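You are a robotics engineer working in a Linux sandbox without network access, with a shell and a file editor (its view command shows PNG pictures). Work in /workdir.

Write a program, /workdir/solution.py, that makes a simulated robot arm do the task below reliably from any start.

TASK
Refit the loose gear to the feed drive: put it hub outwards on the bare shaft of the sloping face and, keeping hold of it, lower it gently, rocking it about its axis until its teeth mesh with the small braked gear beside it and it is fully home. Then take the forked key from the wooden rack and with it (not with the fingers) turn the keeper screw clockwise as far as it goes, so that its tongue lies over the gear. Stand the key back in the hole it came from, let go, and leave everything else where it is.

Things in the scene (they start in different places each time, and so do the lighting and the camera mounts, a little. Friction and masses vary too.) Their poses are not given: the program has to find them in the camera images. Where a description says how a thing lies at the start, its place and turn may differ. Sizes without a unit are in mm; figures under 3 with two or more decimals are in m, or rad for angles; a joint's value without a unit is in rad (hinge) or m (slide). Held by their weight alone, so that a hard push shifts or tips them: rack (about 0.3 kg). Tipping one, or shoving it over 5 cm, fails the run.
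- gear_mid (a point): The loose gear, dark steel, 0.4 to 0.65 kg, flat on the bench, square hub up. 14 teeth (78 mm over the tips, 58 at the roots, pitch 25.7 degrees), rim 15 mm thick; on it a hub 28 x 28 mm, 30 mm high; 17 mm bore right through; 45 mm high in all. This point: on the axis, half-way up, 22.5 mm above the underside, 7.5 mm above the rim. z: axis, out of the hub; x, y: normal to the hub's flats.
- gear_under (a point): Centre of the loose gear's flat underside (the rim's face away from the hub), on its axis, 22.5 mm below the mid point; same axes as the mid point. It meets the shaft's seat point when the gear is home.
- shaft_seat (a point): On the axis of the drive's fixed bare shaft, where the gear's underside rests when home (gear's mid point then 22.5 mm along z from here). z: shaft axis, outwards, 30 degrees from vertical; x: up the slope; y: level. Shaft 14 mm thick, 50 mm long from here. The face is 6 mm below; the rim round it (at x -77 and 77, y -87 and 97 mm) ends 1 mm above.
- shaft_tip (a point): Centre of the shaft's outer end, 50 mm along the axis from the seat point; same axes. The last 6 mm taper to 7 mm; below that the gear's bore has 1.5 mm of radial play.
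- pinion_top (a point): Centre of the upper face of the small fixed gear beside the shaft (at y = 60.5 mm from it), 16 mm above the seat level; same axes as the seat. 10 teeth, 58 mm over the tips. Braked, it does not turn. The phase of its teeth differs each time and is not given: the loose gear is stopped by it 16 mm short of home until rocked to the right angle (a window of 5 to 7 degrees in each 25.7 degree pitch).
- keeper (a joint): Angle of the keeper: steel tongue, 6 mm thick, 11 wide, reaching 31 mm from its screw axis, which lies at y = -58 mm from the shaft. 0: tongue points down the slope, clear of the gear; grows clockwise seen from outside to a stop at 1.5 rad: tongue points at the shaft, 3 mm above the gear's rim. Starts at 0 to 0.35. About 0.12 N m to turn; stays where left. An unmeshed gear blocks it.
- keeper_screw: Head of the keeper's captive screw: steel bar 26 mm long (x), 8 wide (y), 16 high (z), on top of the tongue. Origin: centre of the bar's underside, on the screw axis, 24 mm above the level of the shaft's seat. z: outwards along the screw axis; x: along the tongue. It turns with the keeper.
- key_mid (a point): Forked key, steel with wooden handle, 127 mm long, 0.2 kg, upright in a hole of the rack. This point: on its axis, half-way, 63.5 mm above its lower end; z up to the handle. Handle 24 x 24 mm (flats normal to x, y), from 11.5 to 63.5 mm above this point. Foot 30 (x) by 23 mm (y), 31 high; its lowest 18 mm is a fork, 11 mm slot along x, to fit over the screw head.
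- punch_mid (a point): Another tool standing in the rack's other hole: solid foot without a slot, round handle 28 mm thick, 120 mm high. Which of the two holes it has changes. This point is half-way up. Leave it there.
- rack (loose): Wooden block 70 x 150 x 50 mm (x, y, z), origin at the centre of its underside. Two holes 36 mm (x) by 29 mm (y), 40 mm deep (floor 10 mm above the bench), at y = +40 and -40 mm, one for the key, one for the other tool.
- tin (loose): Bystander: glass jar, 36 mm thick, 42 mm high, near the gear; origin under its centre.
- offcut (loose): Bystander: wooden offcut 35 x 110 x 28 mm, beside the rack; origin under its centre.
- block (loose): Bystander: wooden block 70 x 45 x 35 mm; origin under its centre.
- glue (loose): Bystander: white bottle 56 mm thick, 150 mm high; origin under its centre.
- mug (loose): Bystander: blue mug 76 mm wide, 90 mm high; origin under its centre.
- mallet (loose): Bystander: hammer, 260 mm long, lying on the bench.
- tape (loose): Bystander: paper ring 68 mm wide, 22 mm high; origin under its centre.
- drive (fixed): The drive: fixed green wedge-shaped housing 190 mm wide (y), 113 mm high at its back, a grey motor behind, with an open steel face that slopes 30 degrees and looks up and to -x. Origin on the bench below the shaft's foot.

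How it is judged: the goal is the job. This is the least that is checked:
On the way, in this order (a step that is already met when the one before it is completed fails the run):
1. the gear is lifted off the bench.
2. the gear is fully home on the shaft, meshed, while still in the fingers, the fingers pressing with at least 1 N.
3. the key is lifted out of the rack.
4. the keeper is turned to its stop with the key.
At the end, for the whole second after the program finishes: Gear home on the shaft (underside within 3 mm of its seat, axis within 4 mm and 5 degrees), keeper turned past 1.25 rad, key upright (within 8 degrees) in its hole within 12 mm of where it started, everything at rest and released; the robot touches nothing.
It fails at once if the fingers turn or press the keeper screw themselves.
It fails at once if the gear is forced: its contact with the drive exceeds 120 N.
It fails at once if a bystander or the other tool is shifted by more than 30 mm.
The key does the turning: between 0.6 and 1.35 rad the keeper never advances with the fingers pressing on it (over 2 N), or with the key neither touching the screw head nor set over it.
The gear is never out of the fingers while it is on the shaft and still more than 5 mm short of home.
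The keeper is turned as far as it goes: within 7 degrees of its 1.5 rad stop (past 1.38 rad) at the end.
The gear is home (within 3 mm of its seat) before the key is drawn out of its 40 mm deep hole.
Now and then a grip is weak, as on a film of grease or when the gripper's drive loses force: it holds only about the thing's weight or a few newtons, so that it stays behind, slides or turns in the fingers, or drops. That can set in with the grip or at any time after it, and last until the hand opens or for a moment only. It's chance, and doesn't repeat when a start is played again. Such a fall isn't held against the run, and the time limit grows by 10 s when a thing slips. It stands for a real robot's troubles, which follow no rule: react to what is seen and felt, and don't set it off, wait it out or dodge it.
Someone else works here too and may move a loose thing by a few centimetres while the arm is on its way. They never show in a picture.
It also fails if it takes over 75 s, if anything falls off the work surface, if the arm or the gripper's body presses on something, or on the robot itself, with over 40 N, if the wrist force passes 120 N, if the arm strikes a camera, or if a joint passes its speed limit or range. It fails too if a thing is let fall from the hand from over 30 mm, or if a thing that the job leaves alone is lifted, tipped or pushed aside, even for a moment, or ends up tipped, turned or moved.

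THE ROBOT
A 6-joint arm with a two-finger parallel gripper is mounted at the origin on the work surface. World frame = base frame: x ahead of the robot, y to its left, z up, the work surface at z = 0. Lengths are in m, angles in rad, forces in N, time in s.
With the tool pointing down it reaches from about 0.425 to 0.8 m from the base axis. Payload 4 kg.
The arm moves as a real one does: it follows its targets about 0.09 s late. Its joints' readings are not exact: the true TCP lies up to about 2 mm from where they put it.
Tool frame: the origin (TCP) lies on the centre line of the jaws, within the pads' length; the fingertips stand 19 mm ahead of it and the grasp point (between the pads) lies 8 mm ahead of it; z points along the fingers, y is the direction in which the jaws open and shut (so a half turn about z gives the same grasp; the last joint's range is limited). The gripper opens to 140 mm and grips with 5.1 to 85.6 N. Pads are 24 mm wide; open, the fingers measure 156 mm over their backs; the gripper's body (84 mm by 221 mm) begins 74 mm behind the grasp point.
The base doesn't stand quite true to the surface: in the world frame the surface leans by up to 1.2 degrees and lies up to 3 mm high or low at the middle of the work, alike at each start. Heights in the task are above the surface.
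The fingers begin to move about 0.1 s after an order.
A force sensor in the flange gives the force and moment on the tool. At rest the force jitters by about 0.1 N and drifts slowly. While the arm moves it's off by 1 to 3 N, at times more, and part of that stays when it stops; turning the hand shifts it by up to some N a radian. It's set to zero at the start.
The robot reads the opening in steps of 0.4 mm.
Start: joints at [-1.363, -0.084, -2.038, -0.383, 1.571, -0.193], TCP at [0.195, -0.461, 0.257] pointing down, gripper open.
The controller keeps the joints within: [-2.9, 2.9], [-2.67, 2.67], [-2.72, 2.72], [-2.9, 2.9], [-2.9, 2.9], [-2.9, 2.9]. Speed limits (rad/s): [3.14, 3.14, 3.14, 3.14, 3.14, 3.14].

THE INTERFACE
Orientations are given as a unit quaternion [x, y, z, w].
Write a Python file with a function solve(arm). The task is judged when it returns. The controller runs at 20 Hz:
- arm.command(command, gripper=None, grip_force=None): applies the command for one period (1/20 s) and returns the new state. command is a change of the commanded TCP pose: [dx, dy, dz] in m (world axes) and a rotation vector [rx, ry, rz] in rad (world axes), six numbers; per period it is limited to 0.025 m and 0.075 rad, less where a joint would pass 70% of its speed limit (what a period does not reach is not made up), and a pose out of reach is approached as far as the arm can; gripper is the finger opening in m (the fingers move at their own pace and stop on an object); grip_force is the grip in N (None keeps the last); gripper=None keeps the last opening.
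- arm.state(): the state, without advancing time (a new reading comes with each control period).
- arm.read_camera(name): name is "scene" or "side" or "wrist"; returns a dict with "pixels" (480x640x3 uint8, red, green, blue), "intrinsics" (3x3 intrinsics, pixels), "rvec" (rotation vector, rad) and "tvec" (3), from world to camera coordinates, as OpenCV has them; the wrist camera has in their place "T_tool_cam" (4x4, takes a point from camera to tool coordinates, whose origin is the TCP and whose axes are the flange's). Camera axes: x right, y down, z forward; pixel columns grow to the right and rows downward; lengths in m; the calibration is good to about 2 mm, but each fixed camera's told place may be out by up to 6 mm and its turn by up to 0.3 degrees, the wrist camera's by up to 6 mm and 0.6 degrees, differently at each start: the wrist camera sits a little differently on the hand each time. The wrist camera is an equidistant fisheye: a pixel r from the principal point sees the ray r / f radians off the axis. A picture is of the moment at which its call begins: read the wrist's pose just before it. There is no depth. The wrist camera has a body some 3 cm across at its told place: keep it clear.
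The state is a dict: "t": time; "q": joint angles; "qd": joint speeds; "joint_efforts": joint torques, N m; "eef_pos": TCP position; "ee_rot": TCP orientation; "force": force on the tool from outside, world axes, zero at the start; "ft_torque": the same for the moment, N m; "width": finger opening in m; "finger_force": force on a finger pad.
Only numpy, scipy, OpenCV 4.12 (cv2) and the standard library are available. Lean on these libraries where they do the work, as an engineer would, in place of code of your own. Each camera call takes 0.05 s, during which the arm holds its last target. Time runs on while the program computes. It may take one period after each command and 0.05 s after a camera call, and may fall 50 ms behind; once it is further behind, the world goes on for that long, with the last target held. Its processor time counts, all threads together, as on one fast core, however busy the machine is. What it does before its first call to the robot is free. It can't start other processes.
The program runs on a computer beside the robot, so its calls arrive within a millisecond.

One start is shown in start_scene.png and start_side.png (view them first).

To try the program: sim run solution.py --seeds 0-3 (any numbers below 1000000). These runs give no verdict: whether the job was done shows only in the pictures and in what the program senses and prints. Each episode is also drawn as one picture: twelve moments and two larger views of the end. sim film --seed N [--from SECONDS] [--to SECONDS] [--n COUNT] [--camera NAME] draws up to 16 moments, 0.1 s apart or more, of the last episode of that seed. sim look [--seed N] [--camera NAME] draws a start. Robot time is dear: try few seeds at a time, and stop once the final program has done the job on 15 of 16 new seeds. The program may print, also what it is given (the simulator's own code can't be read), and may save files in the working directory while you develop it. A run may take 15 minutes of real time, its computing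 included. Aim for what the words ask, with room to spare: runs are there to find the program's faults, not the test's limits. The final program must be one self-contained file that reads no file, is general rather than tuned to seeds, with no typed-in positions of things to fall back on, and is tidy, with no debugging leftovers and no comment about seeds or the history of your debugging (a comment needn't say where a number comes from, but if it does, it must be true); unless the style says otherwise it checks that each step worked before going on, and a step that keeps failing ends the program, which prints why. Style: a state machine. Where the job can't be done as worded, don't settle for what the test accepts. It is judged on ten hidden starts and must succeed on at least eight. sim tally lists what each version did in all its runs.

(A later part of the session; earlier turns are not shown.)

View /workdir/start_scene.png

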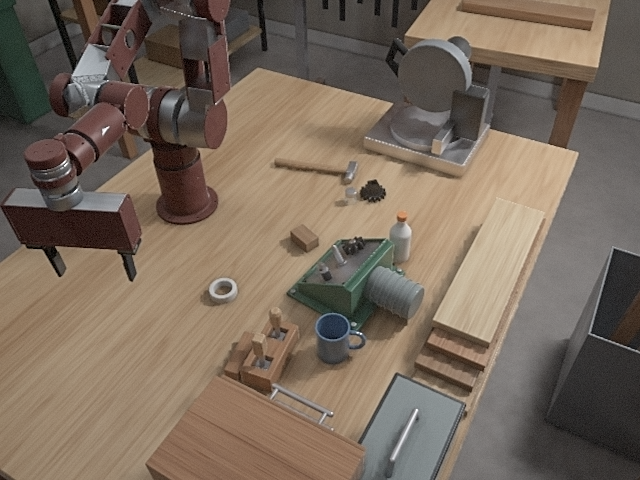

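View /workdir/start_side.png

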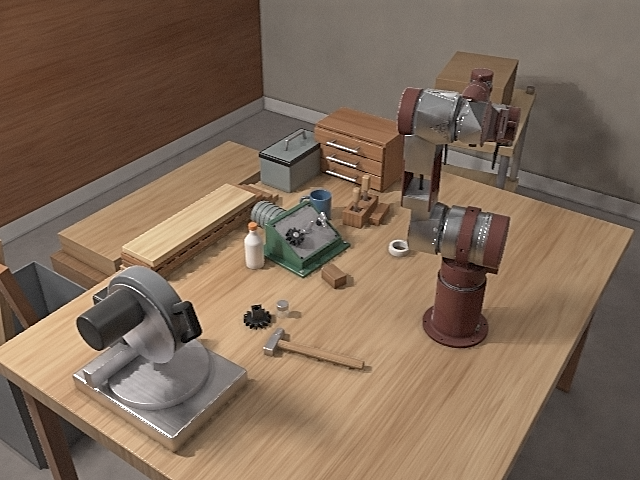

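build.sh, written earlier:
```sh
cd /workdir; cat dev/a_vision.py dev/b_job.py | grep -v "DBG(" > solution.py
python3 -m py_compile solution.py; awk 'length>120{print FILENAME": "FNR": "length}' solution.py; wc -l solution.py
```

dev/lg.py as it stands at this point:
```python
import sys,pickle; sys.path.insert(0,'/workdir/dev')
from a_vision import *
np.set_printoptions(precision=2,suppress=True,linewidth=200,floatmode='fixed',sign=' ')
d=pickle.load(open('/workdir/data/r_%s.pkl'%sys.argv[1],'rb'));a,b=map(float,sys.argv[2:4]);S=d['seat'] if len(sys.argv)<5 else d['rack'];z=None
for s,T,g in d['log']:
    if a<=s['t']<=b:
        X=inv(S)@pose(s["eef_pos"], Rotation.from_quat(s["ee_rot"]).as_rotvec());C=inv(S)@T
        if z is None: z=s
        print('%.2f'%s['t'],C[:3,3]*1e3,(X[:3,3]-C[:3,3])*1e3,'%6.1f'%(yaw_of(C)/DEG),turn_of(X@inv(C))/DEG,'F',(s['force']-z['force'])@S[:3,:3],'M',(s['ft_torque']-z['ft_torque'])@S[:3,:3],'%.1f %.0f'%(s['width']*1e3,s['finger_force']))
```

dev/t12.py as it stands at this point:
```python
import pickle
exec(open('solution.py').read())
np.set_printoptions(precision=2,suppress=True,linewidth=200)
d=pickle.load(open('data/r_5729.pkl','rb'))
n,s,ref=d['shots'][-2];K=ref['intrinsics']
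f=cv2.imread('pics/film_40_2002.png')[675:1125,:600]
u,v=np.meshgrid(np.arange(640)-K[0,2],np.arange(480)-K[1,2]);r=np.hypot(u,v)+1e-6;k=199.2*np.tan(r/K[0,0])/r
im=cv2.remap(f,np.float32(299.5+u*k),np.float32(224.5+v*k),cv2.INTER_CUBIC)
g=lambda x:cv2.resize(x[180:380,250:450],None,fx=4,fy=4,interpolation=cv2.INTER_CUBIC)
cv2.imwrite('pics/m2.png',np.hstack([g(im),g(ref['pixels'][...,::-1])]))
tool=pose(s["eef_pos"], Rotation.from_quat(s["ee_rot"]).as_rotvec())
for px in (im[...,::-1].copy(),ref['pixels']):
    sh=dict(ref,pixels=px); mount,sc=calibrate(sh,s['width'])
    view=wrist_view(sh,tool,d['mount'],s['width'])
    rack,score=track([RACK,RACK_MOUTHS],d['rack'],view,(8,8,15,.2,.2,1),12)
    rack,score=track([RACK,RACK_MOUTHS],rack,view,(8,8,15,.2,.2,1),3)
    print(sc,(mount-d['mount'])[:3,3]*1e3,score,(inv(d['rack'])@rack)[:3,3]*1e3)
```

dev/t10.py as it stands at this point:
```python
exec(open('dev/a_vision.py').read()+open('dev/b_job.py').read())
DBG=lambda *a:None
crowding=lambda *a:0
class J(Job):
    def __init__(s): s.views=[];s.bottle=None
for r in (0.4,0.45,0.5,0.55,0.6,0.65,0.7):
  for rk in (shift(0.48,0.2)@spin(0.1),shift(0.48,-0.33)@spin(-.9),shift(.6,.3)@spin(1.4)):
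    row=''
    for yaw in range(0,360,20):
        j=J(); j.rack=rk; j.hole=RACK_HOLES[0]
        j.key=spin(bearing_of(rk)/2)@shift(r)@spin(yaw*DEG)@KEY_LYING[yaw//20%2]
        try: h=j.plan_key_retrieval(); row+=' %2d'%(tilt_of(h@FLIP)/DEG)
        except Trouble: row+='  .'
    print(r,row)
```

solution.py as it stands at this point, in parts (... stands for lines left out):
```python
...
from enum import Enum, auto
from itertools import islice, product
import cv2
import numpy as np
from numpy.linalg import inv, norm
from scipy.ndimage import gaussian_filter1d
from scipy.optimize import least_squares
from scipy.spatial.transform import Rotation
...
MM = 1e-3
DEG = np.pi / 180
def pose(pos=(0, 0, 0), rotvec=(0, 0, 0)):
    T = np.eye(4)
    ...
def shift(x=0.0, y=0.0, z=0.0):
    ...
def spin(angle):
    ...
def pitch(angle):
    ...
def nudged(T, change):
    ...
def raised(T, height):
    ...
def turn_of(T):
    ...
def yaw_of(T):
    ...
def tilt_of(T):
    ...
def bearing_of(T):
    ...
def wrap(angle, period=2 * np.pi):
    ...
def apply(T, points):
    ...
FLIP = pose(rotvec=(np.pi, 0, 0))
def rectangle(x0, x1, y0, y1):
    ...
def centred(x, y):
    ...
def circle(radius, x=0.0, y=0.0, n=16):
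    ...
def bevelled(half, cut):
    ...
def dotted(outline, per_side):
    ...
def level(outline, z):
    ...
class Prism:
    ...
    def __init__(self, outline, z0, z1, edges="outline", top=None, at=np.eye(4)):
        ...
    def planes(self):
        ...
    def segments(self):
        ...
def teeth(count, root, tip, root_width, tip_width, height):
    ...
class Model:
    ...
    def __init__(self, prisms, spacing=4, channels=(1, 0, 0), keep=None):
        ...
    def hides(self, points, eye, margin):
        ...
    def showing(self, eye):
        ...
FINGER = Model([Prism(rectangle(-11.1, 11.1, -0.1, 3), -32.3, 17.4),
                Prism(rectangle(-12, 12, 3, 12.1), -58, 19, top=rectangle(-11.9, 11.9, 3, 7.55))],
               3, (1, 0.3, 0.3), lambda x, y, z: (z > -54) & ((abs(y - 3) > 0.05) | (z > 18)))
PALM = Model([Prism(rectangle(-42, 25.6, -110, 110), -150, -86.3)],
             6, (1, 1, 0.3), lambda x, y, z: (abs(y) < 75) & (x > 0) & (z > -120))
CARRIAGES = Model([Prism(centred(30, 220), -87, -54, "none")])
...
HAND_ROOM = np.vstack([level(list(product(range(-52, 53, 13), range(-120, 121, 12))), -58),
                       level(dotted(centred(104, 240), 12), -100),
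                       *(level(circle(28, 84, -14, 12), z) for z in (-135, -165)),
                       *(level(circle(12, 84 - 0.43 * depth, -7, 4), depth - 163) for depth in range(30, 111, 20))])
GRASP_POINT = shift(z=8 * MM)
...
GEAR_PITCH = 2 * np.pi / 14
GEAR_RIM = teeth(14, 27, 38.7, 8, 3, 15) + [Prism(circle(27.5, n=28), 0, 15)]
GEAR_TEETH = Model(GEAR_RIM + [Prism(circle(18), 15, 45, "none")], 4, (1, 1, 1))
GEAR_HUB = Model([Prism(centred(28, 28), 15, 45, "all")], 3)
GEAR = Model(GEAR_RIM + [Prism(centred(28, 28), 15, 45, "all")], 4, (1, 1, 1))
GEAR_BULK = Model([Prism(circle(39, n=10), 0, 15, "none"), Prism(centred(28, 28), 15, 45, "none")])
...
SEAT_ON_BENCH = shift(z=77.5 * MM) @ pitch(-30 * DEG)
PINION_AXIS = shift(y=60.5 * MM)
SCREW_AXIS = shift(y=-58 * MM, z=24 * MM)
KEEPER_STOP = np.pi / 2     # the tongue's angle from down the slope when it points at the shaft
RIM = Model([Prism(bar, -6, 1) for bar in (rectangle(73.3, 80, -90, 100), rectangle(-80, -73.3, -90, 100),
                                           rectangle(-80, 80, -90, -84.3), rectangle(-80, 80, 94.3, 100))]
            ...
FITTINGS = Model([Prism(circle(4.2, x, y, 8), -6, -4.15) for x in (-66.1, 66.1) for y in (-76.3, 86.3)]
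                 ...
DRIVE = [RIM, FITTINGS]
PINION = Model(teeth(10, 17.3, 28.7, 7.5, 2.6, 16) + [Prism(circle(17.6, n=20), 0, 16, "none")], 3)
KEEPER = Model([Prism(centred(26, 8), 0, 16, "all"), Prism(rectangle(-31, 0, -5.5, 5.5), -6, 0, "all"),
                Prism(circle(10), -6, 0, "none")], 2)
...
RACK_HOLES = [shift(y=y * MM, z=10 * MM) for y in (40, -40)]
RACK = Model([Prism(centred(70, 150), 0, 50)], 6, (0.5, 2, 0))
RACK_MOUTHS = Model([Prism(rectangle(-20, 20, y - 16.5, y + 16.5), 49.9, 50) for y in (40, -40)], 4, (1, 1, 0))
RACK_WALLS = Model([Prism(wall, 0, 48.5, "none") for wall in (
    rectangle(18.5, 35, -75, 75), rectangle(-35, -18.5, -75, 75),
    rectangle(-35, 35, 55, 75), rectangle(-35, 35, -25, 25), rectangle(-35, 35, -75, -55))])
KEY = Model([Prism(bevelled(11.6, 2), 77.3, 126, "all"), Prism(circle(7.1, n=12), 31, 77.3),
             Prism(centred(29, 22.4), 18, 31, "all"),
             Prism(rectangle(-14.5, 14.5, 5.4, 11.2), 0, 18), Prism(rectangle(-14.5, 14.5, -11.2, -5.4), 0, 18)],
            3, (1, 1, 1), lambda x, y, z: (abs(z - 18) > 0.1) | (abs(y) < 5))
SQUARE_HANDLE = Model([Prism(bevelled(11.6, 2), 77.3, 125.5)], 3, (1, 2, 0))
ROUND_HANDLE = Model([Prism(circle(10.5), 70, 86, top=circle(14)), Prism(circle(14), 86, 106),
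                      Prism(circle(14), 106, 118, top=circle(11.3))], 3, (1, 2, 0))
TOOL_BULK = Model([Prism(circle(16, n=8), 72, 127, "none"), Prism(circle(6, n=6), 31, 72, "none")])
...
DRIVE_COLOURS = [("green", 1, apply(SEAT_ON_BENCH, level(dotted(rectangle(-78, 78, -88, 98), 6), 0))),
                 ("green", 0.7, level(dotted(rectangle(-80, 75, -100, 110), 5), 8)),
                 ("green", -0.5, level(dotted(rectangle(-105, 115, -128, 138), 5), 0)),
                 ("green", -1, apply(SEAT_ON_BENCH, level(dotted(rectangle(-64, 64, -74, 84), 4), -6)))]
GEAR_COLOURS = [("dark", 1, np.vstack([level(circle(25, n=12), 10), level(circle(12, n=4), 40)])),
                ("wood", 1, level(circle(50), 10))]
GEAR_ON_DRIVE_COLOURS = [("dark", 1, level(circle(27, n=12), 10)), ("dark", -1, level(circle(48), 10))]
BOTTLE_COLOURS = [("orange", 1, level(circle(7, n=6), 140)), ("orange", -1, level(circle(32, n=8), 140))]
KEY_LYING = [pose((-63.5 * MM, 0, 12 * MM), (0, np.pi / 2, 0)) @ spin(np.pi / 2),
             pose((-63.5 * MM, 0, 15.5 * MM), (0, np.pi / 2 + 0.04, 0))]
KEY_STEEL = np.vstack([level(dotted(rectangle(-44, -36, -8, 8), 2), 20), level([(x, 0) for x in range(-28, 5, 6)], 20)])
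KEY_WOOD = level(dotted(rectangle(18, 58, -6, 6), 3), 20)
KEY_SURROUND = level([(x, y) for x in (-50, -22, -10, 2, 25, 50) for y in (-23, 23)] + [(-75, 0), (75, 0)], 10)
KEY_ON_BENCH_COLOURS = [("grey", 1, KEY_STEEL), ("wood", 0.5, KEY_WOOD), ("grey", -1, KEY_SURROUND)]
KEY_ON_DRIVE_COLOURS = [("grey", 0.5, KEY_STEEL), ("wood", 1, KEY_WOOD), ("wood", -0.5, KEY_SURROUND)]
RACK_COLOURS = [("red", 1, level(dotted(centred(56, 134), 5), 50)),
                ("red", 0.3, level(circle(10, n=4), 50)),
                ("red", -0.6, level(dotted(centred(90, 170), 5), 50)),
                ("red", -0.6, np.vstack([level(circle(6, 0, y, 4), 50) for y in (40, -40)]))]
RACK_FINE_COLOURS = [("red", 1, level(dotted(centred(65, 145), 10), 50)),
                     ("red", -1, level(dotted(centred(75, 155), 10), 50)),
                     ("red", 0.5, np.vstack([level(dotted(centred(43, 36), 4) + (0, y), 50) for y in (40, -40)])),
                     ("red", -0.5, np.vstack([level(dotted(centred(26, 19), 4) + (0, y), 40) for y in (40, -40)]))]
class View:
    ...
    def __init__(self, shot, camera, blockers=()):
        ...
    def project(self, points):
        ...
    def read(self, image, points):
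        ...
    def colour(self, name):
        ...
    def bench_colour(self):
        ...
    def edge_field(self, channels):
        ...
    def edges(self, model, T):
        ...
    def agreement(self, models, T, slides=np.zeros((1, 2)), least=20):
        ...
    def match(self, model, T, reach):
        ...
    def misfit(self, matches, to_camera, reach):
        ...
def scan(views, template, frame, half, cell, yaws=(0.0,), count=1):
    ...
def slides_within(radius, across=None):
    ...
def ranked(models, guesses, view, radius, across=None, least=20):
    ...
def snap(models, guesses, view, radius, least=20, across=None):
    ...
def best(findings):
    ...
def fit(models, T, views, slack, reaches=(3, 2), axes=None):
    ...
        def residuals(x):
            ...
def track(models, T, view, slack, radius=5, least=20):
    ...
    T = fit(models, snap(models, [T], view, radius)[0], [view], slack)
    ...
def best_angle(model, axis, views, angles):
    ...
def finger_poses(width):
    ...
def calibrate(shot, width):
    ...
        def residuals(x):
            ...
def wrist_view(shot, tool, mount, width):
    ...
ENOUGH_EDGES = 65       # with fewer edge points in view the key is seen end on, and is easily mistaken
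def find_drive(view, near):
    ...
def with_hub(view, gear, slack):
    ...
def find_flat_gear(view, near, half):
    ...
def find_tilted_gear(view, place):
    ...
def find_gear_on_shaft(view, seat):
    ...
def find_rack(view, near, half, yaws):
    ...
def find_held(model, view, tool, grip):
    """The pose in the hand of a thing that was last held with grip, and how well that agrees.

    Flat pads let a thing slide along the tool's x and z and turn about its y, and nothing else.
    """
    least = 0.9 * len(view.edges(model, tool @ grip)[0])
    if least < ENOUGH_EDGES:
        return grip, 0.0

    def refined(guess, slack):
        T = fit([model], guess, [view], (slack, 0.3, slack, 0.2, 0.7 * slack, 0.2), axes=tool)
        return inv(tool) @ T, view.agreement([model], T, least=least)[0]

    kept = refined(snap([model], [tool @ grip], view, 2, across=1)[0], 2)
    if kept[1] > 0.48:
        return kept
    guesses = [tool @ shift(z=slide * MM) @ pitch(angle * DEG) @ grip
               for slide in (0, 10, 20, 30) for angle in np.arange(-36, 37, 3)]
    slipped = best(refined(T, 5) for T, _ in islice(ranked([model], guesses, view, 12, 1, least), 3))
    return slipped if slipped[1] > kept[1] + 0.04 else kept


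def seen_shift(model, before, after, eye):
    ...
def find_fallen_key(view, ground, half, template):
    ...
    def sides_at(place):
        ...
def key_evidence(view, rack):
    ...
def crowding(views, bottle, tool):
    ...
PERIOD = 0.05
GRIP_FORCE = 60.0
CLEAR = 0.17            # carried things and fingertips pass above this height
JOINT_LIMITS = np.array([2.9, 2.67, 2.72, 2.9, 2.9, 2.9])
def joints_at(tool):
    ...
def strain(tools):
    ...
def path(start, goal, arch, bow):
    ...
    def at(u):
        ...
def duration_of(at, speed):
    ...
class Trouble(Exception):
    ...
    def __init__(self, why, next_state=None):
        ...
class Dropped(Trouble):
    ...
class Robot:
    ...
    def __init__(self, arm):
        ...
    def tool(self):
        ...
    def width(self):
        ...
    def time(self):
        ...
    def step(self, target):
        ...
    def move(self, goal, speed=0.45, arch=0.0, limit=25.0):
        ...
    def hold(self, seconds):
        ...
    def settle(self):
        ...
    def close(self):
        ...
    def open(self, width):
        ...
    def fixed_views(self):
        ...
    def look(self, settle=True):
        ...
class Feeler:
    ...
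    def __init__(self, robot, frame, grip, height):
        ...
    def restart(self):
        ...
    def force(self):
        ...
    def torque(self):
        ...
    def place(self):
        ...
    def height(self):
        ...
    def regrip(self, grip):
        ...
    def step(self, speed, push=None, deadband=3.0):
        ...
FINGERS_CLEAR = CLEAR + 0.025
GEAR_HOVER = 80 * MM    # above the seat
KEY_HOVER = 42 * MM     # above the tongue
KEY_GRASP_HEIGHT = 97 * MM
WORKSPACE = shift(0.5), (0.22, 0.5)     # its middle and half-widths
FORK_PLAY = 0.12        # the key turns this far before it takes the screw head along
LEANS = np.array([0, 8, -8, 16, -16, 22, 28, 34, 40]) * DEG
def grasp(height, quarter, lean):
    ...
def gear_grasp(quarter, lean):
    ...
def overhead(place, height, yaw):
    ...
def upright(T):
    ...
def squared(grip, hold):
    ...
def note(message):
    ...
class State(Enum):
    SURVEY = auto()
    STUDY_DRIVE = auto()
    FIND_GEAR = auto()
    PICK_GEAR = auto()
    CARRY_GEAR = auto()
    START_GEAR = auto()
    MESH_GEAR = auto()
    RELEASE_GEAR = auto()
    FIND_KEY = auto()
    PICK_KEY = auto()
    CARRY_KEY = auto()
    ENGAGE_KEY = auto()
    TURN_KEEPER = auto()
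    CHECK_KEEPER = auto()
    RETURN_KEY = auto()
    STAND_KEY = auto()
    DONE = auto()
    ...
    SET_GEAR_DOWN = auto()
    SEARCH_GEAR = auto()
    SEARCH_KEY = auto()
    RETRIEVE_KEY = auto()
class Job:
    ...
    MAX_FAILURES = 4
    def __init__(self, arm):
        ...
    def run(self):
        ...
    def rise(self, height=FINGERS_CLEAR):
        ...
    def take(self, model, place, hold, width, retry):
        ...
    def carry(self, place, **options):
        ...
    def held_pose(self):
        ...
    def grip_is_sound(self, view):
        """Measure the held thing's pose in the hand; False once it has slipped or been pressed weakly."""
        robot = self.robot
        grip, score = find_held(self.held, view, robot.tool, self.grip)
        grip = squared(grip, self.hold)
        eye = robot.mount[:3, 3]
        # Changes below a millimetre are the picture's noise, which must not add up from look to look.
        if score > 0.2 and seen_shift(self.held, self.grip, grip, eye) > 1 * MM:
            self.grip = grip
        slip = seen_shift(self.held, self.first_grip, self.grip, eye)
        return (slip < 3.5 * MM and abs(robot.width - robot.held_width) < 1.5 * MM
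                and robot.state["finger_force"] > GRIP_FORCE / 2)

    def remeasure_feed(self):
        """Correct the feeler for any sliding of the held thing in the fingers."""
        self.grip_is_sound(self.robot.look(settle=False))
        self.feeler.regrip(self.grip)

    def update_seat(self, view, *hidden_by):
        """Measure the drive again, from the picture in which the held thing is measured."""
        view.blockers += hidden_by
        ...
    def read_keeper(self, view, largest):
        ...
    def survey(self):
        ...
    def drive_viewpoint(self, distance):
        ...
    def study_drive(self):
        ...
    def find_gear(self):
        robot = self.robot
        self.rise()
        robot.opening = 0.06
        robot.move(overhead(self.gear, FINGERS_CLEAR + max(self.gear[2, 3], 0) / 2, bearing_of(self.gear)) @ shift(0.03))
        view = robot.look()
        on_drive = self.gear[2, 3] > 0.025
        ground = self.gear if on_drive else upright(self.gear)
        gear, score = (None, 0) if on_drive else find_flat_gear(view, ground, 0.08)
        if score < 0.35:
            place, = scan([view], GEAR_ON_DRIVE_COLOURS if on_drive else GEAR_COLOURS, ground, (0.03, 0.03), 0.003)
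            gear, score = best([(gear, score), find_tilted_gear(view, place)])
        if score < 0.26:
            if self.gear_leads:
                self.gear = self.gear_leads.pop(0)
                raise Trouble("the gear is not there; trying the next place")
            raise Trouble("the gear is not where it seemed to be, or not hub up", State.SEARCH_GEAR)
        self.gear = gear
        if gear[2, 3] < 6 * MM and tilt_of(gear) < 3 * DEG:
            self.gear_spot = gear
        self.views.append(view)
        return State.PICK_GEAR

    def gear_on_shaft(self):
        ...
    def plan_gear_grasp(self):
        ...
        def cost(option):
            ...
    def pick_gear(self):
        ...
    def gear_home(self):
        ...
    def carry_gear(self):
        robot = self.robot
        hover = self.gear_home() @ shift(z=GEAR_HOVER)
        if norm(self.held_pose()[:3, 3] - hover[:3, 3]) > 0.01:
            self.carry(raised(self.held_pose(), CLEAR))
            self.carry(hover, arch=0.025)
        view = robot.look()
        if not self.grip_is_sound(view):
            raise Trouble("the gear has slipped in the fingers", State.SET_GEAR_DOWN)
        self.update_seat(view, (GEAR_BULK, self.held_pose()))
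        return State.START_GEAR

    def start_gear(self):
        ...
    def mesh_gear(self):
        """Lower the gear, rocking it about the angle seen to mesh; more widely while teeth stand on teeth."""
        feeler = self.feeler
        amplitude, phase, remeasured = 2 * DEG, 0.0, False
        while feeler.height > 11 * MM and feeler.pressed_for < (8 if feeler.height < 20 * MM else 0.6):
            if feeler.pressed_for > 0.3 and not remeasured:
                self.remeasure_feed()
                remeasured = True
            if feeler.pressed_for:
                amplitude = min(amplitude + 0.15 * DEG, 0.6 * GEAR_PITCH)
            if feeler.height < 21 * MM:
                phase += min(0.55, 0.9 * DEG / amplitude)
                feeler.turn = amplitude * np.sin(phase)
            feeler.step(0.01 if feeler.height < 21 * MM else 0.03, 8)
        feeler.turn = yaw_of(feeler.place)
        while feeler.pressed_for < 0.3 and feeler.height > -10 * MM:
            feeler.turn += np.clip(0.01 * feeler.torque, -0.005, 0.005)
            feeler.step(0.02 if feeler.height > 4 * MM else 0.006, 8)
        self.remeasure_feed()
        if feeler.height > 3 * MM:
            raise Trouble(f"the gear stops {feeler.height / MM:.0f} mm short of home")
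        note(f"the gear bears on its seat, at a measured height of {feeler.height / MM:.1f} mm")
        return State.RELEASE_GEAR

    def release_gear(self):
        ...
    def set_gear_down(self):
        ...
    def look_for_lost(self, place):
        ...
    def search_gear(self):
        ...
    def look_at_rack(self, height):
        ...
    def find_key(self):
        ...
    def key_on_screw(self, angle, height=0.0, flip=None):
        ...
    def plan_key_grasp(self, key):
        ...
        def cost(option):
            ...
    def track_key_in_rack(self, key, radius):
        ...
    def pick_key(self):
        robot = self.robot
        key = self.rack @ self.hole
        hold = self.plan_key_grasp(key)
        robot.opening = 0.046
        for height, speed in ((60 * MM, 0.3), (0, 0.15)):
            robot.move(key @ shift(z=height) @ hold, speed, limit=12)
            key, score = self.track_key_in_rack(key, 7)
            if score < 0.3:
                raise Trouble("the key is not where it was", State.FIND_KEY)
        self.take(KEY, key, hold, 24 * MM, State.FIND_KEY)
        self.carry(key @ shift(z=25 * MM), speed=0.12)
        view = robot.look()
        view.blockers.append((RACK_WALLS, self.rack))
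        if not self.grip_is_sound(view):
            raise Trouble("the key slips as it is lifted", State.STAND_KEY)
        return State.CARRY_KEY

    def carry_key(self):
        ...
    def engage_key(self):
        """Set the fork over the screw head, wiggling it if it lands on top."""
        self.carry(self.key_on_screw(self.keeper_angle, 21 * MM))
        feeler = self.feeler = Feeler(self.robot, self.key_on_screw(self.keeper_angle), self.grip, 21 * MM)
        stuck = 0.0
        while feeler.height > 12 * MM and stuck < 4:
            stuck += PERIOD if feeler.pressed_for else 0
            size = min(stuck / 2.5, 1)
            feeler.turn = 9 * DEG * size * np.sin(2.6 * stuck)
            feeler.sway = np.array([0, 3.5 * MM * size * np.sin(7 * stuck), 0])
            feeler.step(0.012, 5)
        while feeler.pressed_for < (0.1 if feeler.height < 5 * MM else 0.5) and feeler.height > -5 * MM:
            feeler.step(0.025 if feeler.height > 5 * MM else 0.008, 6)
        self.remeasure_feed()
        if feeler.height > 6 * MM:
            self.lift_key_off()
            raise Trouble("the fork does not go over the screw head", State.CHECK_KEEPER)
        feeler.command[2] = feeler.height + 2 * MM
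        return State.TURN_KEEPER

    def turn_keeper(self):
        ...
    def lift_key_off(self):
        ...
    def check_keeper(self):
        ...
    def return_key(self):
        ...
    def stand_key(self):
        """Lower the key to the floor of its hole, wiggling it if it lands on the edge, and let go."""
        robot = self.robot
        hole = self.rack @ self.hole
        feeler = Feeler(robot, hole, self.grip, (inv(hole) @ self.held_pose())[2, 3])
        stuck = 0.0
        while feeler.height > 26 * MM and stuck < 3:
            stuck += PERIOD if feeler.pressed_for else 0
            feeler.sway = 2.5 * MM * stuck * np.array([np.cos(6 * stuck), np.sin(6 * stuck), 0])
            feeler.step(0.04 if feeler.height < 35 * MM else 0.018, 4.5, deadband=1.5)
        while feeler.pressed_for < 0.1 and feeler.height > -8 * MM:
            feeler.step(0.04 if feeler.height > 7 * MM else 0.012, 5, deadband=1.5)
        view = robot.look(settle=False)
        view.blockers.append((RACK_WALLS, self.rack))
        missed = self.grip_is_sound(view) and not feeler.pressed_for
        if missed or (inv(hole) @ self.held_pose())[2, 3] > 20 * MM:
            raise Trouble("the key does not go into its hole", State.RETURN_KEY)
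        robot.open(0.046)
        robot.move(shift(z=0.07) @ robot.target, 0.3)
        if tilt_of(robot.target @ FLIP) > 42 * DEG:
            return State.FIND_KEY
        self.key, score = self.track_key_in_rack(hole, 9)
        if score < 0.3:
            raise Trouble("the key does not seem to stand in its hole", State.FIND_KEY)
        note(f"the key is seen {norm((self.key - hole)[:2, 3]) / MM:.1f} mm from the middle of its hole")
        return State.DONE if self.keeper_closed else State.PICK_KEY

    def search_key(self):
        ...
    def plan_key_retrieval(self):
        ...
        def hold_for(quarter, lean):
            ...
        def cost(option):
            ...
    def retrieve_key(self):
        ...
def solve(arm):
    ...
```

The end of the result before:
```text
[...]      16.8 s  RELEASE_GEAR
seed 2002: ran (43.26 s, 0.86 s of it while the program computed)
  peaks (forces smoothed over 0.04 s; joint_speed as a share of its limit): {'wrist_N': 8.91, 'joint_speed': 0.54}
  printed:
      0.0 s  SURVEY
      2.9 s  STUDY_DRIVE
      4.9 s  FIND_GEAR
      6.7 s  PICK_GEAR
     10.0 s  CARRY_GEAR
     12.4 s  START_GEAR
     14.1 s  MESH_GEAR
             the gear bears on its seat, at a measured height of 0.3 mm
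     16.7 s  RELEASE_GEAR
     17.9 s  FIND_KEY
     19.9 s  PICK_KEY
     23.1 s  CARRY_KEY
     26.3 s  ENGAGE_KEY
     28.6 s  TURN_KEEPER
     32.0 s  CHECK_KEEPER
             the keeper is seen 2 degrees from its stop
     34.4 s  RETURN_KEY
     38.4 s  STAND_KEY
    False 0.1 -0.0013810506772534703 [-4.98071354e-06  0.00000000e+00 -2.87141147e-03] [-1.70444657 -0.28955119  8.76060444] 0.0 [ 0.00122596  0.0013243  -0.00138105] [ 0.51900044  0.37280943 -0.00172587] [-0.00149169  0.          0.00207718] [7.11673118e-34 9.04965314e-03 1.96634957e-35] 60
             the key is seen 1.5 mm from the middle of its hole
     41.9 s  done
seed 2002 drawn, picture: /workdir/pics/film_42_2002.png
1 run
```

```bash
cd /workdir; cat > dev/t13.py <<'EOF'
import pickle,sys
exec(open('solution.py').read())
np.set_printoptions(precision=1,suppress=True,linewidth=220)
rng=np.random.default_rng(0)
for key in sys.argv[1].split(','):
  d=pickle.load(open('data/r_%s.pkl'%key,'rb')); first={}
  for t,i,cam,b,it in d['dbg']:
    if t!='held': continue
    n,s,c=d['shots'][i]; m=globals()[it[0][0]]; tool=cam@inv(d['mount'])
    g=first.setdefault(it[0][0],inv(tool)@it[0][1]); o=[];sc=[]
    for k in range(10):
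        px=np.clip(c['pixels']+rng.normal(0,2.5,c['pixels'].shape),0,255).astype(np.uint8)
        v=View(dict(c,pixels=px),cam,[(globals()[a],T) for a,T in b if a])
        g0=nudged(g,np.r_[rng.normal(0,.4*MM),0,rng.normal(0,.5*MM),0,0,0])
        r,score=find_held(m,v,tool,g0); o.append((r-g)[2,3]*1e3); sc.append(score)
    print(key,it[0][0],round(s['t'],1),round(np.mean(sc),2),np.array(o))
EOF
python3 dev/t13.py 5729,5763,9020
```

```text
5729 GEAR 10.0 0.47 [0.5 0.2 0.4 0.2 0.1 0.4 0.3 0.1 0.4 0.5]
5729 GEAR 12.5 0.39 [ 0.2 -0.1 -0.2 -0.1  0.5 -0.5 -0.1  0.1  0.4  0.4]
5729 GEAR 16.8 0.3 [ 0.1  0.6 -0.3  0.5 -0.4  0.5  0.4  0.  -0.6  0.3]
5729 KEY 23.1 0.55 [0.6 0.5 0.4 0.7 0.9 1.1 0.6 0.4 0.9 0.7]
5729 KEY 26.3 0.53 [-0.3 -0.6 -0.7 -0.3 -0.4 -0.5 -0.3 -0.5 -0.7 -0.4]
5729 KEY 28.5 0.37 [-0.1 -0.2 -0.3  0.  -0.5 -0.4 -0.5 -0.2 -0.2  0.1]
5729 KEY 32.1 0.51 [-0.9 -1.8 -1.  -0.9 -1.5 -1.6 -0.7 -1.7 -0.8 -1.2]
5729 KEY 34.3 0.46 [-0.1  0.9  1.1 -0.3  0.5  0.2  0.2  0.7  0.  -0.1]
5729 KEY 36.8 0.41 [ 0.7  1.5 -0.3 -0.5  1.5  2.   0.3  0.8  0.2  0.7]
5729 KEY 37.7 0.54 [1.1 0.6 1.5 0.8 1.5 1.2 1.  1.2 1.1 1.8]
5729 KEY 40.6 0.0 [-1.   0.3  0.3  0.3 -0.4 -0.  -0.8  0.   0.2 -0.1]
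5763 GEAR 14.9 0.42 [ 0.1 -0.1  0.2  0.2  0.3  0.3  0.1  0.3  0.2  0.2]
5763 GEAR 17.5 0.32 [ 0.2 -0.1 -0.   0.3  0.1  0.1  0.3 -0.2  0.1  0.1]
5763 GEAR 21.9 0.16 [-1.4 -0.7 -0.5  0.8 -0.6  0.6 -0.6 -0.8 -0.1 -1.9]
5763 KEY 28.3 0.6 [ 0.1 -0.1  0.8  0.2  0.7 -0.3  0.7  0.2  0.1  0. ]
5763 KEY 31.4 0.55 [-0.5 -0.1 -0.1  0.  -0.4 -0.3 -0.1 -0.7  0.2 -0.1]
5763 KEY 33.6 0.52 [-1.2 -0.8 -0.7 -0.9 -0.7 -0.8 -1.3 -0.5 -0.9 -0.8]
5763 KEY 37.4 0.49 [1.1 1.6 1.2 1.1 0.8 1.8 0.8 1.1 1.5 1.4]
5763 KEY 39.5 0.35 [ 0.4  1.4  0.1  0.7 -0.2 -0.  -0.2 -0.   0.8  1. ]
5763 KEY 50.1 0.23 [32.1 30.1 30.2 30.8 28.2 29.1 28.7 25.8 31.4 28. ]
5763 KEY 58.9 0.19 [-0.3 -0.4 26.9 26.9 27.5 -0.2 25.7 27.8 -0.5 26.4]
5763 KEY 65.0 0.19 [-0.4 -0.7 -1.4 -0.8 -0.6 -0.7 -0.2 -0.6 -0.6 -0.9]
9020 GEAR 10.5 0.5 [ 0.3 -0.1  0.   0.2 -0.  -0.   0.1  0.   0.2  0.2]
9020 GEAR 13.1 0.38 [-0.3 -0.8 -0.1 -0.1 -0.1  0.3 -0.1  0.  -0.3  0.4]
9020 GEAR 17.7 0.25 [-0.   0.2 -0.2 -0.1 -0.7  0.7 -0.3  0.5 -0.2 -1.2]
9020 KEY 26.7 0.61 [-0.3  0.4 -0.8  0.1 -0.7 -0.3 -0.1  1.1 -0.9  0.2]
9020 KEY 29.1 0.49 [-1.4 -2.  -1.2 -1.4 -1.7 -1.7 -1.7 -1.4 -1.7 -1.7]
9020 KEY 31.5 0.43 [-1.1 -0.  -0.3 -0.7 -0.5 -0.2 -1.1 -0.  -0.4 -0.5]
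9020 KEY 35.5 0.25 [-5.3 -3.9 -4.8 -9.4 -2.1 -5.3 -2.8 -5.1 -3.8 -2.9]
9020 KEY 45.8 0.21 [ 0.1  1.4 -1.6 -1.5  0.7  1.4 -0.3 -0.4  0.8 -0.3]
9020 KEY 46.7 0.17 [-12.2 -11.9 -12.2  -0.9 -12.1 -12.3 -12.4 -12.1 -12.1  -1.1]
9020 KEY 49.4 0.0 [ 0.2 -0.7  0.1  0.6  0.6  0.3 -0.1  0.1 -0.2 -0.3]
```

```bash
cd /workdir; cat > dev/t14.py <<'EOF'
import pickle,sys
exec(open('solution.py').read())
np.set_printoptions(precision=1,suppress=True,linewidth=220)
rng=np.random.default_rng(0)
for key in sys.argv[1].split(','):
  d=pickle.load(open('data/r_%s.pkl'%key,'rb'))
  R=[x for x in d['dbg'] if x[0]=='rack']
  for j,(t,i,cam,b,it) in enumerate([R[0],R[-1]]):
    n,s,c=d['shots'][i]; T0=it[0][1]; o=[];sc=[]
    for k in range(14):
        px=np.clip(c['pixels']+rng.normal(0,2,c['pixels'].shape),0,255).astype(np.uint8)
        v=View(dict(c,pixels=px),cam,[(globals()[a],T) for a,T in b if a])
        if j==0: r,score=find_rack(v,shift(*rng.normal(0,.005,2))@upright(T0),0.08,np.arange(-90,90,6)*DEG)
        else: r,score=track([RACK,RACK_MOUTHS],nudged(T0,np.r_[rng.normal(0,.5*MM,3),0,0,0]),v,(1.5,1.5,.5,.1,.1,.7))
        o.append(r[2,3]*1e3); sc.append(score)
    print(key,j,round(np.min(sc),2),np.array(o))
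EOF
python3 dev/t14.py 5729,5763,9020,8489,5142,0929
```

```text
5729 0 0.61 [-0.6 -1.4 -1.5 -0.8 -1.5 -1.  -0.9 -1.3 -1.4 -1.2 -0.9 -1.5 -1.1 -0.7]
5729 1 0.68 [-1.7 -1.4 -2.1 -1.5 -2.4 -2.1 -1.6 -2.3 -1.6 -1.5 -1.5 -2.  -1.4 -3.2]
5763 0 0.39 [ 0.2 -0.1  1.2  0.4  0.   0.9  1.   1.2  1.   0.3  0.7  0.3  0.3 -1.2]
5763 1 0.43 [ 0.  -0.6  0.1  0.1  0.5  0.4  0.2 -0.7  0.4  0.3  0.8  0.6  0.3  0.2]
9020 0 0.63 [-0.2 -1.3 -1.1 -1.1 -1.1 -1.4 -1.9 -0.2 -0.9 -1.4 -1.7 -1.2 -1.6 -0.4]
9020 1 0.62 [-2.3 -2.1 -2.9 -2.8 -2.5 -3.  -2.8 -2.8 -2.5 -3.  -2.8 -2.4 -2.3 -3.2]
8489 0 0.52 [-0.6 -0.5 -1.9 -2.2 -1.8 -1.1 -2.1 -1.2 -1.8 -0.3 -0.7 -1.5 -0.9 -0.9]
8489 1 0.58 [-4.1 -4.3 -4.1 -2.9 -4.6 -5.  -4.4 -3.9 -4.2 -4.3 -4.1 -3.5 -4.  -3.7]
5142 0 0.11 [ 0.3 -0.2  0.1 -0.1 -0.8 -0.7  0.2 -0.8  0.2 -0.5  0.3 -0.1 -0.3 -0.3]
5142 1 0.62 [ 0.4 -1.  -0.  -0.5 -0.6 -0.3  0.  -0.9 -0.3 -0.4  0.5 -0.9 -0.2  0. ]
0929 0 0.58 [-0.2 -1.  -0.7 -0.9 -1.2 -1.3 -1.3 -0.5  0.2 -1.2 -0.3 -1.6 -1.6 -1.2]
0929 1 0.5 [-2.4 -2.1 -2.5 -2.8 -2.4 -2.7 -2.2 -2.8 -2.3 -2.  -3.  -2.  -1.9 -2.5]
```

```bash
cd /workdir; python3 - <<'EOF'
import cv2,numpy as np
im=cv2.imread('pics/film_40_2002.png')
fr=[im[r*225:r*225+130,c*300+120:c*300+240] for r,c in ((1,3),(2,0),(2,1),(2,2),(2,3))]
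cv2.imwrite('pics/m2.png',cv2.resize(np.hstack(fr),None,fx=3,fy=3,interpolation=cv2.INTER_CUBIC))
EOF
sim tally | tail -5
```

View /workdir/pics/m2.png

```text
version 17, dev/run.py: 1 runs, on seeds 106; peak wrist force 20 N, highest fall 98 mm, largest shift of a thing to be left alone 13 mm
version 18, dev/run.py: 1 runs, on seeds 123; peak wrist force 9 N, highest fall 0 mm, largest shift of a thing to be left alone 2 mm
version 19, solution.py as it stands: 4 runs, on seeds 2001-2004; peak wrist force 10 N, highest fall 0 mm, largest shift of a thing to be left alone 8 mm
version 20, dev/run.py: 1 runs, on seeds 2002; peak wrist force 9 N, highest fall 0 mm, largest shift of a thing to be left alone 2 mm
version 21, dev/run2.py: 1 runs, on seeds 2002; peak wrist force 9 N, highest fall 0 mm, largest shift of a thing to be left alone 2 mm
```

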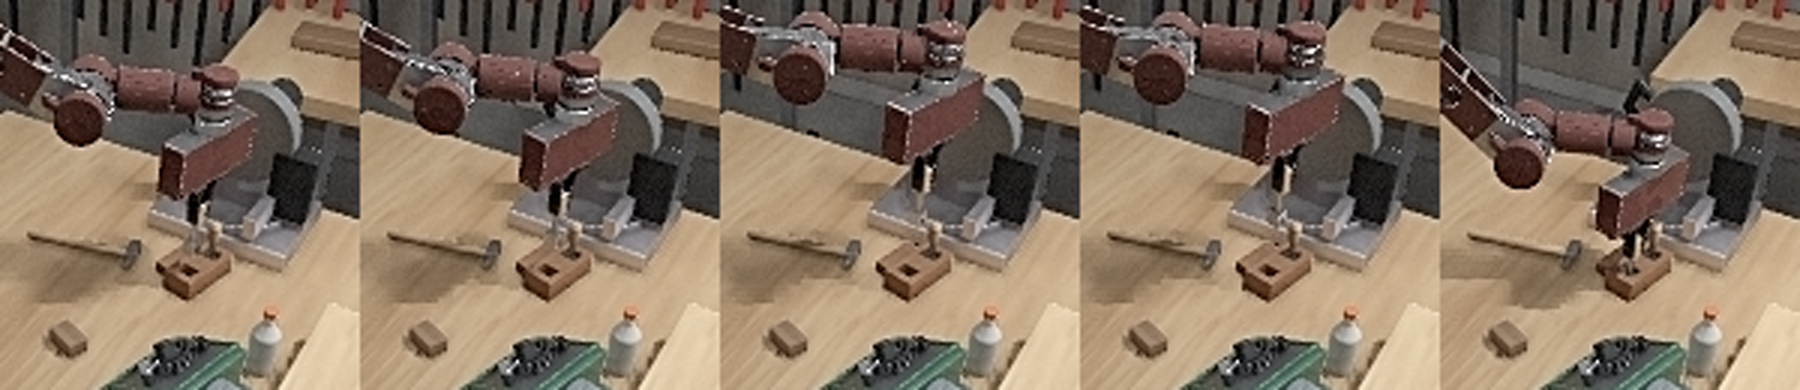

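```bash
cd /workdir; cat > dev/t15.py <<'EOF'
import pickle,sys
exec(open('solution.py').read())
np.set_printoptions(precision=1,suppress=True,linewidth=220)
d=pickle.load(open('data/r_5729.pkl','rb')); first={}; eye=d['mount'][:3,3]
for t,i,cam,b,it in d['dbg']:
    if t!='held' or it[0][0]!='KEY': continue
    n,s,c=d['shots'][i]; tool=cam@inv(d['mount']); g=first.setdefault(0,inv(tool)@it[0][1])
    v=View(c,cam,[(globals()[a],T) for a,T in b if a]); o=[]
    for dx,dz,p in ((-2,6.6,0),(-3,6.6,.6),(-3.5,6.6,1.2),(0,6.6,0)):
        g0=shift(dx*MM,0,dz*MM)@pitch(p*DEG)@g
        r,score=find_held(KEY,v,tool,g0); o.append('z%.1f s%.2f seen %.1f(%.1f)'%((r-g)[2,3]*1e3,score,seen_shift(KEY,g0,r,eye)*1e3,seen_shift(KEY,g0,g,eye)*1e3))
    print(round(s['t'],1),o)
EOF
python3 dev/t15.py
```

```text
23.1 ['z5.4 s0.58 seen 0.8(2.0)', 'z5.4 s0.55 seen 0.6(1.3)', 'z5.3 s0.54 seen 0.5(1.2)', 'z4.9 s0.58 seen 2.4(3.5)']
26.3 ['z3.9 s0.54 seen 1.8(2.0)', 'z4.3 s0.53 seen 1.0(1.3)', 'z4.4 s0.53 seen 0.7(1.2)', 'z3.7 s0.57 seen 3.3(3.5)']
28.5 ['z4.9 s0.43 seen 1.5(2.0)', 'z5.2 s0.43 seen 0.7(1.3)', 'z5.1 s0.41 seen 0.8(1.2)', 'z4.5 s0.43 seen 3.2(3.5)']
32.1 ['z4.0 s0.50 seen 2.1(2.0)', 'z4.3 s0.50 seen 1.2(1.3)', 'z4.5 s0.50 seen 0.7(1.2)', 'z3.6 s0.49 seen 3.7(3.5)']
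34.3 ['z6.0 s0.51 seen 1.2(2.0)', 'z5.7 s0.50 seen 1.1(1.3)', 'z5.4 s0.51 seen 0.6(1.2)', 'z5.1 s0.53 seen 2.9(3.5)']
36.8 ['z7.1 s0.46 seen 0.5(2.0)', 'z7.1 s0.44 seen 0.4(1.3)', 'z7.2 s0.44 seen 0.5(1.2)', 'z6.6 s0.46 seen 2.3(3.5)']
37.7 ['z5.9 s0.58 seen 0.6(2.0)', 'z6.2 s0.58 seen 0.4(1.3)', 'z5.8 s0.54 seen 0.3(1.2)', 'z5.4 s0.58 seen 2.5(3.5)']
40.6 ['z6.6 s0.00 seen 0.0(2.0)', 'z6.6 s0.00 seen 0.0(1.3)', 'z6.6 s0.00 seen 0.0(1.2)', 'z6.6 s0.00 seen 0.0(3.5)']
```

```bash
cd /workdir; python3 - <<'EOF'
a=open('dev/a_vision.py').read(); b=open('dev/b_job.py').read()
def rep(s,old,new,n=1):
    assert s.count(old)==n,(s.count(old),old); return s.replace(old,new)
a=rep(a,'''    return slipped if slipped[1] > kept[1] + 0.04 else kept
''','''    distinct = seen_shift(model, tool @ kept[0], tool @ slipped[0], view.camera[:3, 3]) > 2.5 * MM
    return slipped if distinct and slipped[1] > kept[1] + 0.04 else kept
''')
i=b.index('        grip, score = find_held('); j=b.index('    def remeasure_feed')
b=b[:i]+'''        eye = robot.mount[:3, 3]

        def slipped():
            return seen_shift(self.held, self.first_grip, self.grip, eye) > 3.5 * MM

        # Depth is hard to see: until a slip, each look starts from the grip as taken, lest errors add up.
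        expected = self.grip if slipped() else self.first_grip
        grip, score = find_held(self.held, view, robot.tool, expected)
        grip = squared(grip, self.hold)
        if score > 0.2:
            self.grip = grip if seen_shift(self.held, expected, grip, eye) > 1 * MM else expected
        DBG('held',view,[(self.held,self.robot.tool@grip)],score,(grip@self.hold)[:3,3]*1e3,turn_of(grip@self.hold)[1]/DEG,'shift',seen_shift(self.held, self.first_grip, grip, eye)*1e3,self.robot.state['finger_force'],self.robot.width*1e3)
        pressed = abs(robot.width - robot.held_width) < 1.5 * MM and robot.state["finger_force"] > GRIP_FORCE / 2
        return pressed and not slipped()

'''+b[j:]
b=rep(b,'''        missed = self.grip_is_sound(view) and not feeler.pressed_for
        if missed or (inv''','''        self.grip_is_sound(view)
        if (inv''')
b=rep(b,"feeler.height > -8 * MM","feeler.height > -14 * MM")
b=rep(b,"if feeler.height > 3 * MM:\n            raise Trouble(f\"the gear stops","if feeler.height > 5 * MM:\n            raise Trouble(f\"the gear stops")
b=rep(b,"if feeler.height > 6 * MM:\n            self.lift","if feeler.height > 8 * MM:\n            self.lift")
b=rep(b,'''        robot.move(overhead(self.gear, FINGERS_CLEAR + max(self.gear[2, 3], 0) / 2, bearing_of(self.gear)) @ shift(0.03))
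''','''        height = FINGERS_CLEAR + max(self.gear[2, 3], 0) / 2
        robot.move(overhead(self.gear, height, bearing_of(self.gear)) @ shift(0.03))
''')
open('dev/a_vision.py','w').write(a); open('dev/b_job.py','w').write(b)
EOF
bash dev/build.sh; awk 'length>120' solution.py; sed -n '/def check_keeper/,/def return_key/p;/def stand_key/,/def search_key/p' solution.py
```

```text
solution.py: 1486: 121
1542 solution.py
            guesses = [self.seat @ SCREW_AXIS @ pitch(-tilt * DEG) @ spin(yaw_of(inv(self.seat) @ self.key) + turn * DEG)
    def check_keeper(self):
        """See that the key has come away and that the tongue lies over the gear."""
        robot = self.robot
        if not self.grip_is_sound(robot.look()):
            if (inv(self.key_on_screw(0)) @ self.held_pose())[2, 3] < 18 * MM:
                self.key = self.held_pose()
                raise Trouble("the key has stayed on the screw head", State.SEARCH_KEY)
            if self.keeper_closed:
                return State.RETURN_KEY
        robot.move(self.drive_viewpoint(0.18))
        view = robot.look()
        sound = self.grip_is_sound(view)
        self.update_seat(view, (GEAR_BULK, self.seat), (KEY, self.held_pose()))
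        self.keeper_angle = self.read_keeper(view, KEEPER_STOP + 0.1)
        note(f"the keeper is seen {abs(KEEPER_STOP - self.keeper_angle) / DEG:.0f} degrees from its stop")
        self.keeper_closed = self.keeper_angle > KEEPER_STOP - 0.08
        if not self.keeper_closed:
            raise Trouble("the keeper is not closed", State.CARRY_KEY if sound else State.RETURN_KEY)
        return State.RETURN_KEY

    def return_key(self):
    def stand_key(self):
        """Lower the key to the floor of its hole, wiggling it if it lands on the edge, and let go."""
        robot = self.robot
        hole = self.rack @ self.hole
        feeler = Feeler(robot, hole, self.grip, (inv(hole) @ self.held_pose())[2, 3])
        stuck = 0.0
        while feeler.height > 26 * MM and stuck < 3:
            stuck += PERIOD if feeler.pressed_for else 0
            feeler.sway = 2.5 * MM * stuck * np.array([np.cos(6 * stuck), np.sin(6 * stuck), 0])
            feeler.step(0.04 if feeler.height < 35 * MM else 0.018, 4.5, deadband=1.5)
        while feeler.pressed_for < 0.1 and feeler.height > -14 * MM:
            feeler.step(0.04 if feeler.height > 7 * MM else 0.012, 5, deadband=1.5)
        view = robot.look(settle=False)
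        view.blockers.append((RACK_WALLS, self.rack))
        self.grip_is_sound(view)
        if (inv(hole) @ self.held_pose())[2, 3] > 20 * MM:
            raise Trouble("the key does not go into its hole", State.RETURN_KEY)
        robot.open(0.046)
        robot.move(shift(z=0.07) @ robot.target, 0.3)
        if tilt_of(robot.target @ FLIP) > 42 * DEG:
            return State.FIND_KEY
        self.key, score = self.track_key_in_rack(hole, 9)
        if score < 0.3:
            raise Trouble("the key does not seem to stand in its hole", State.FIND_KEY)
        note(f"the key is seen {norm((self.key - hole)[:2, 3]) / MM:.1f} mm from the middle of its hole")
        return State.DONE if self.keeper_closed else State.PICK_KEY

    def search_key(self):
```

```bash
cd /workdir; python3 - <<'EOF'
b=open('dev/b_job.py').read()
old='''            guesses = [self.seat @ SCREW_AXIS @ pitch(-tilt * DEG) @ spin(yaw_of(inv(self.seat) @ self.key) + turn * DEG)
                       for tilt in range(0, 21, 3) for turn in (-8, 0, 8)]
'''
new='''            yaw = yaw_of(inv(self.seat) @ self.key)
            guesses = [self.seat @ SCREW_AXIS @ pitch(-tilt * DEG) @ spin(yaw + turn * DEG)
                       for tilt in range(0, 21, 3) for turn in (-8, 0, 8)]
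'''
assert old in b; open('dev/b_job.py','w').write(b.replace(old,new))
EOF
cat > dev/diff.py <<'EOF'
import cv2,numpy as np,sys,glob
rows=[]
for s in sys.argv[1:]:
    f=sorted(glob.glob('/workdir/pics/film_*_%s.png'%s),key=lambda x:int(x.split('_')[1]))[-1]; im=cv2.imread(f)
    a=im[0:225,0:300];b=im[450:675,900:1200]
    d=cv2.absdiff(a,b)*1.0; d=np.clip(d*3,0,255).astype(np.uint8)
    r=lambda x:cv2.resize(x[40:200,70:270],(450,360),interpolation=cv2.INTER_CUBIC)
    row=np.hstack([r(a),r(d),cv2.resize(im[675:1125,:1200],(960,360))]); cv2.putText(row,s,(5,25),0,.8,(0,255,255),2); rows.append(row)
cv2.imwrite('/workdir/pics/m2.png',np.vstack(rows))
EOF
python3 dev/diff.py 2001 2003 2004; sim film --seed 2001 --from 0 --to 44 --n 2 --camera scene; python3 -c "
import cv2,glob;print([(f,cv2.imread(f).shape) for f in glob.glob('/workdir/pics/part*2001*')])"
```

View /workdir/pics/m2.png

```text
picture: /workdir/pics/part_2_2001.png
[('/workdir/pics/part_2_2001.png', (450, 1200, 3))]
```

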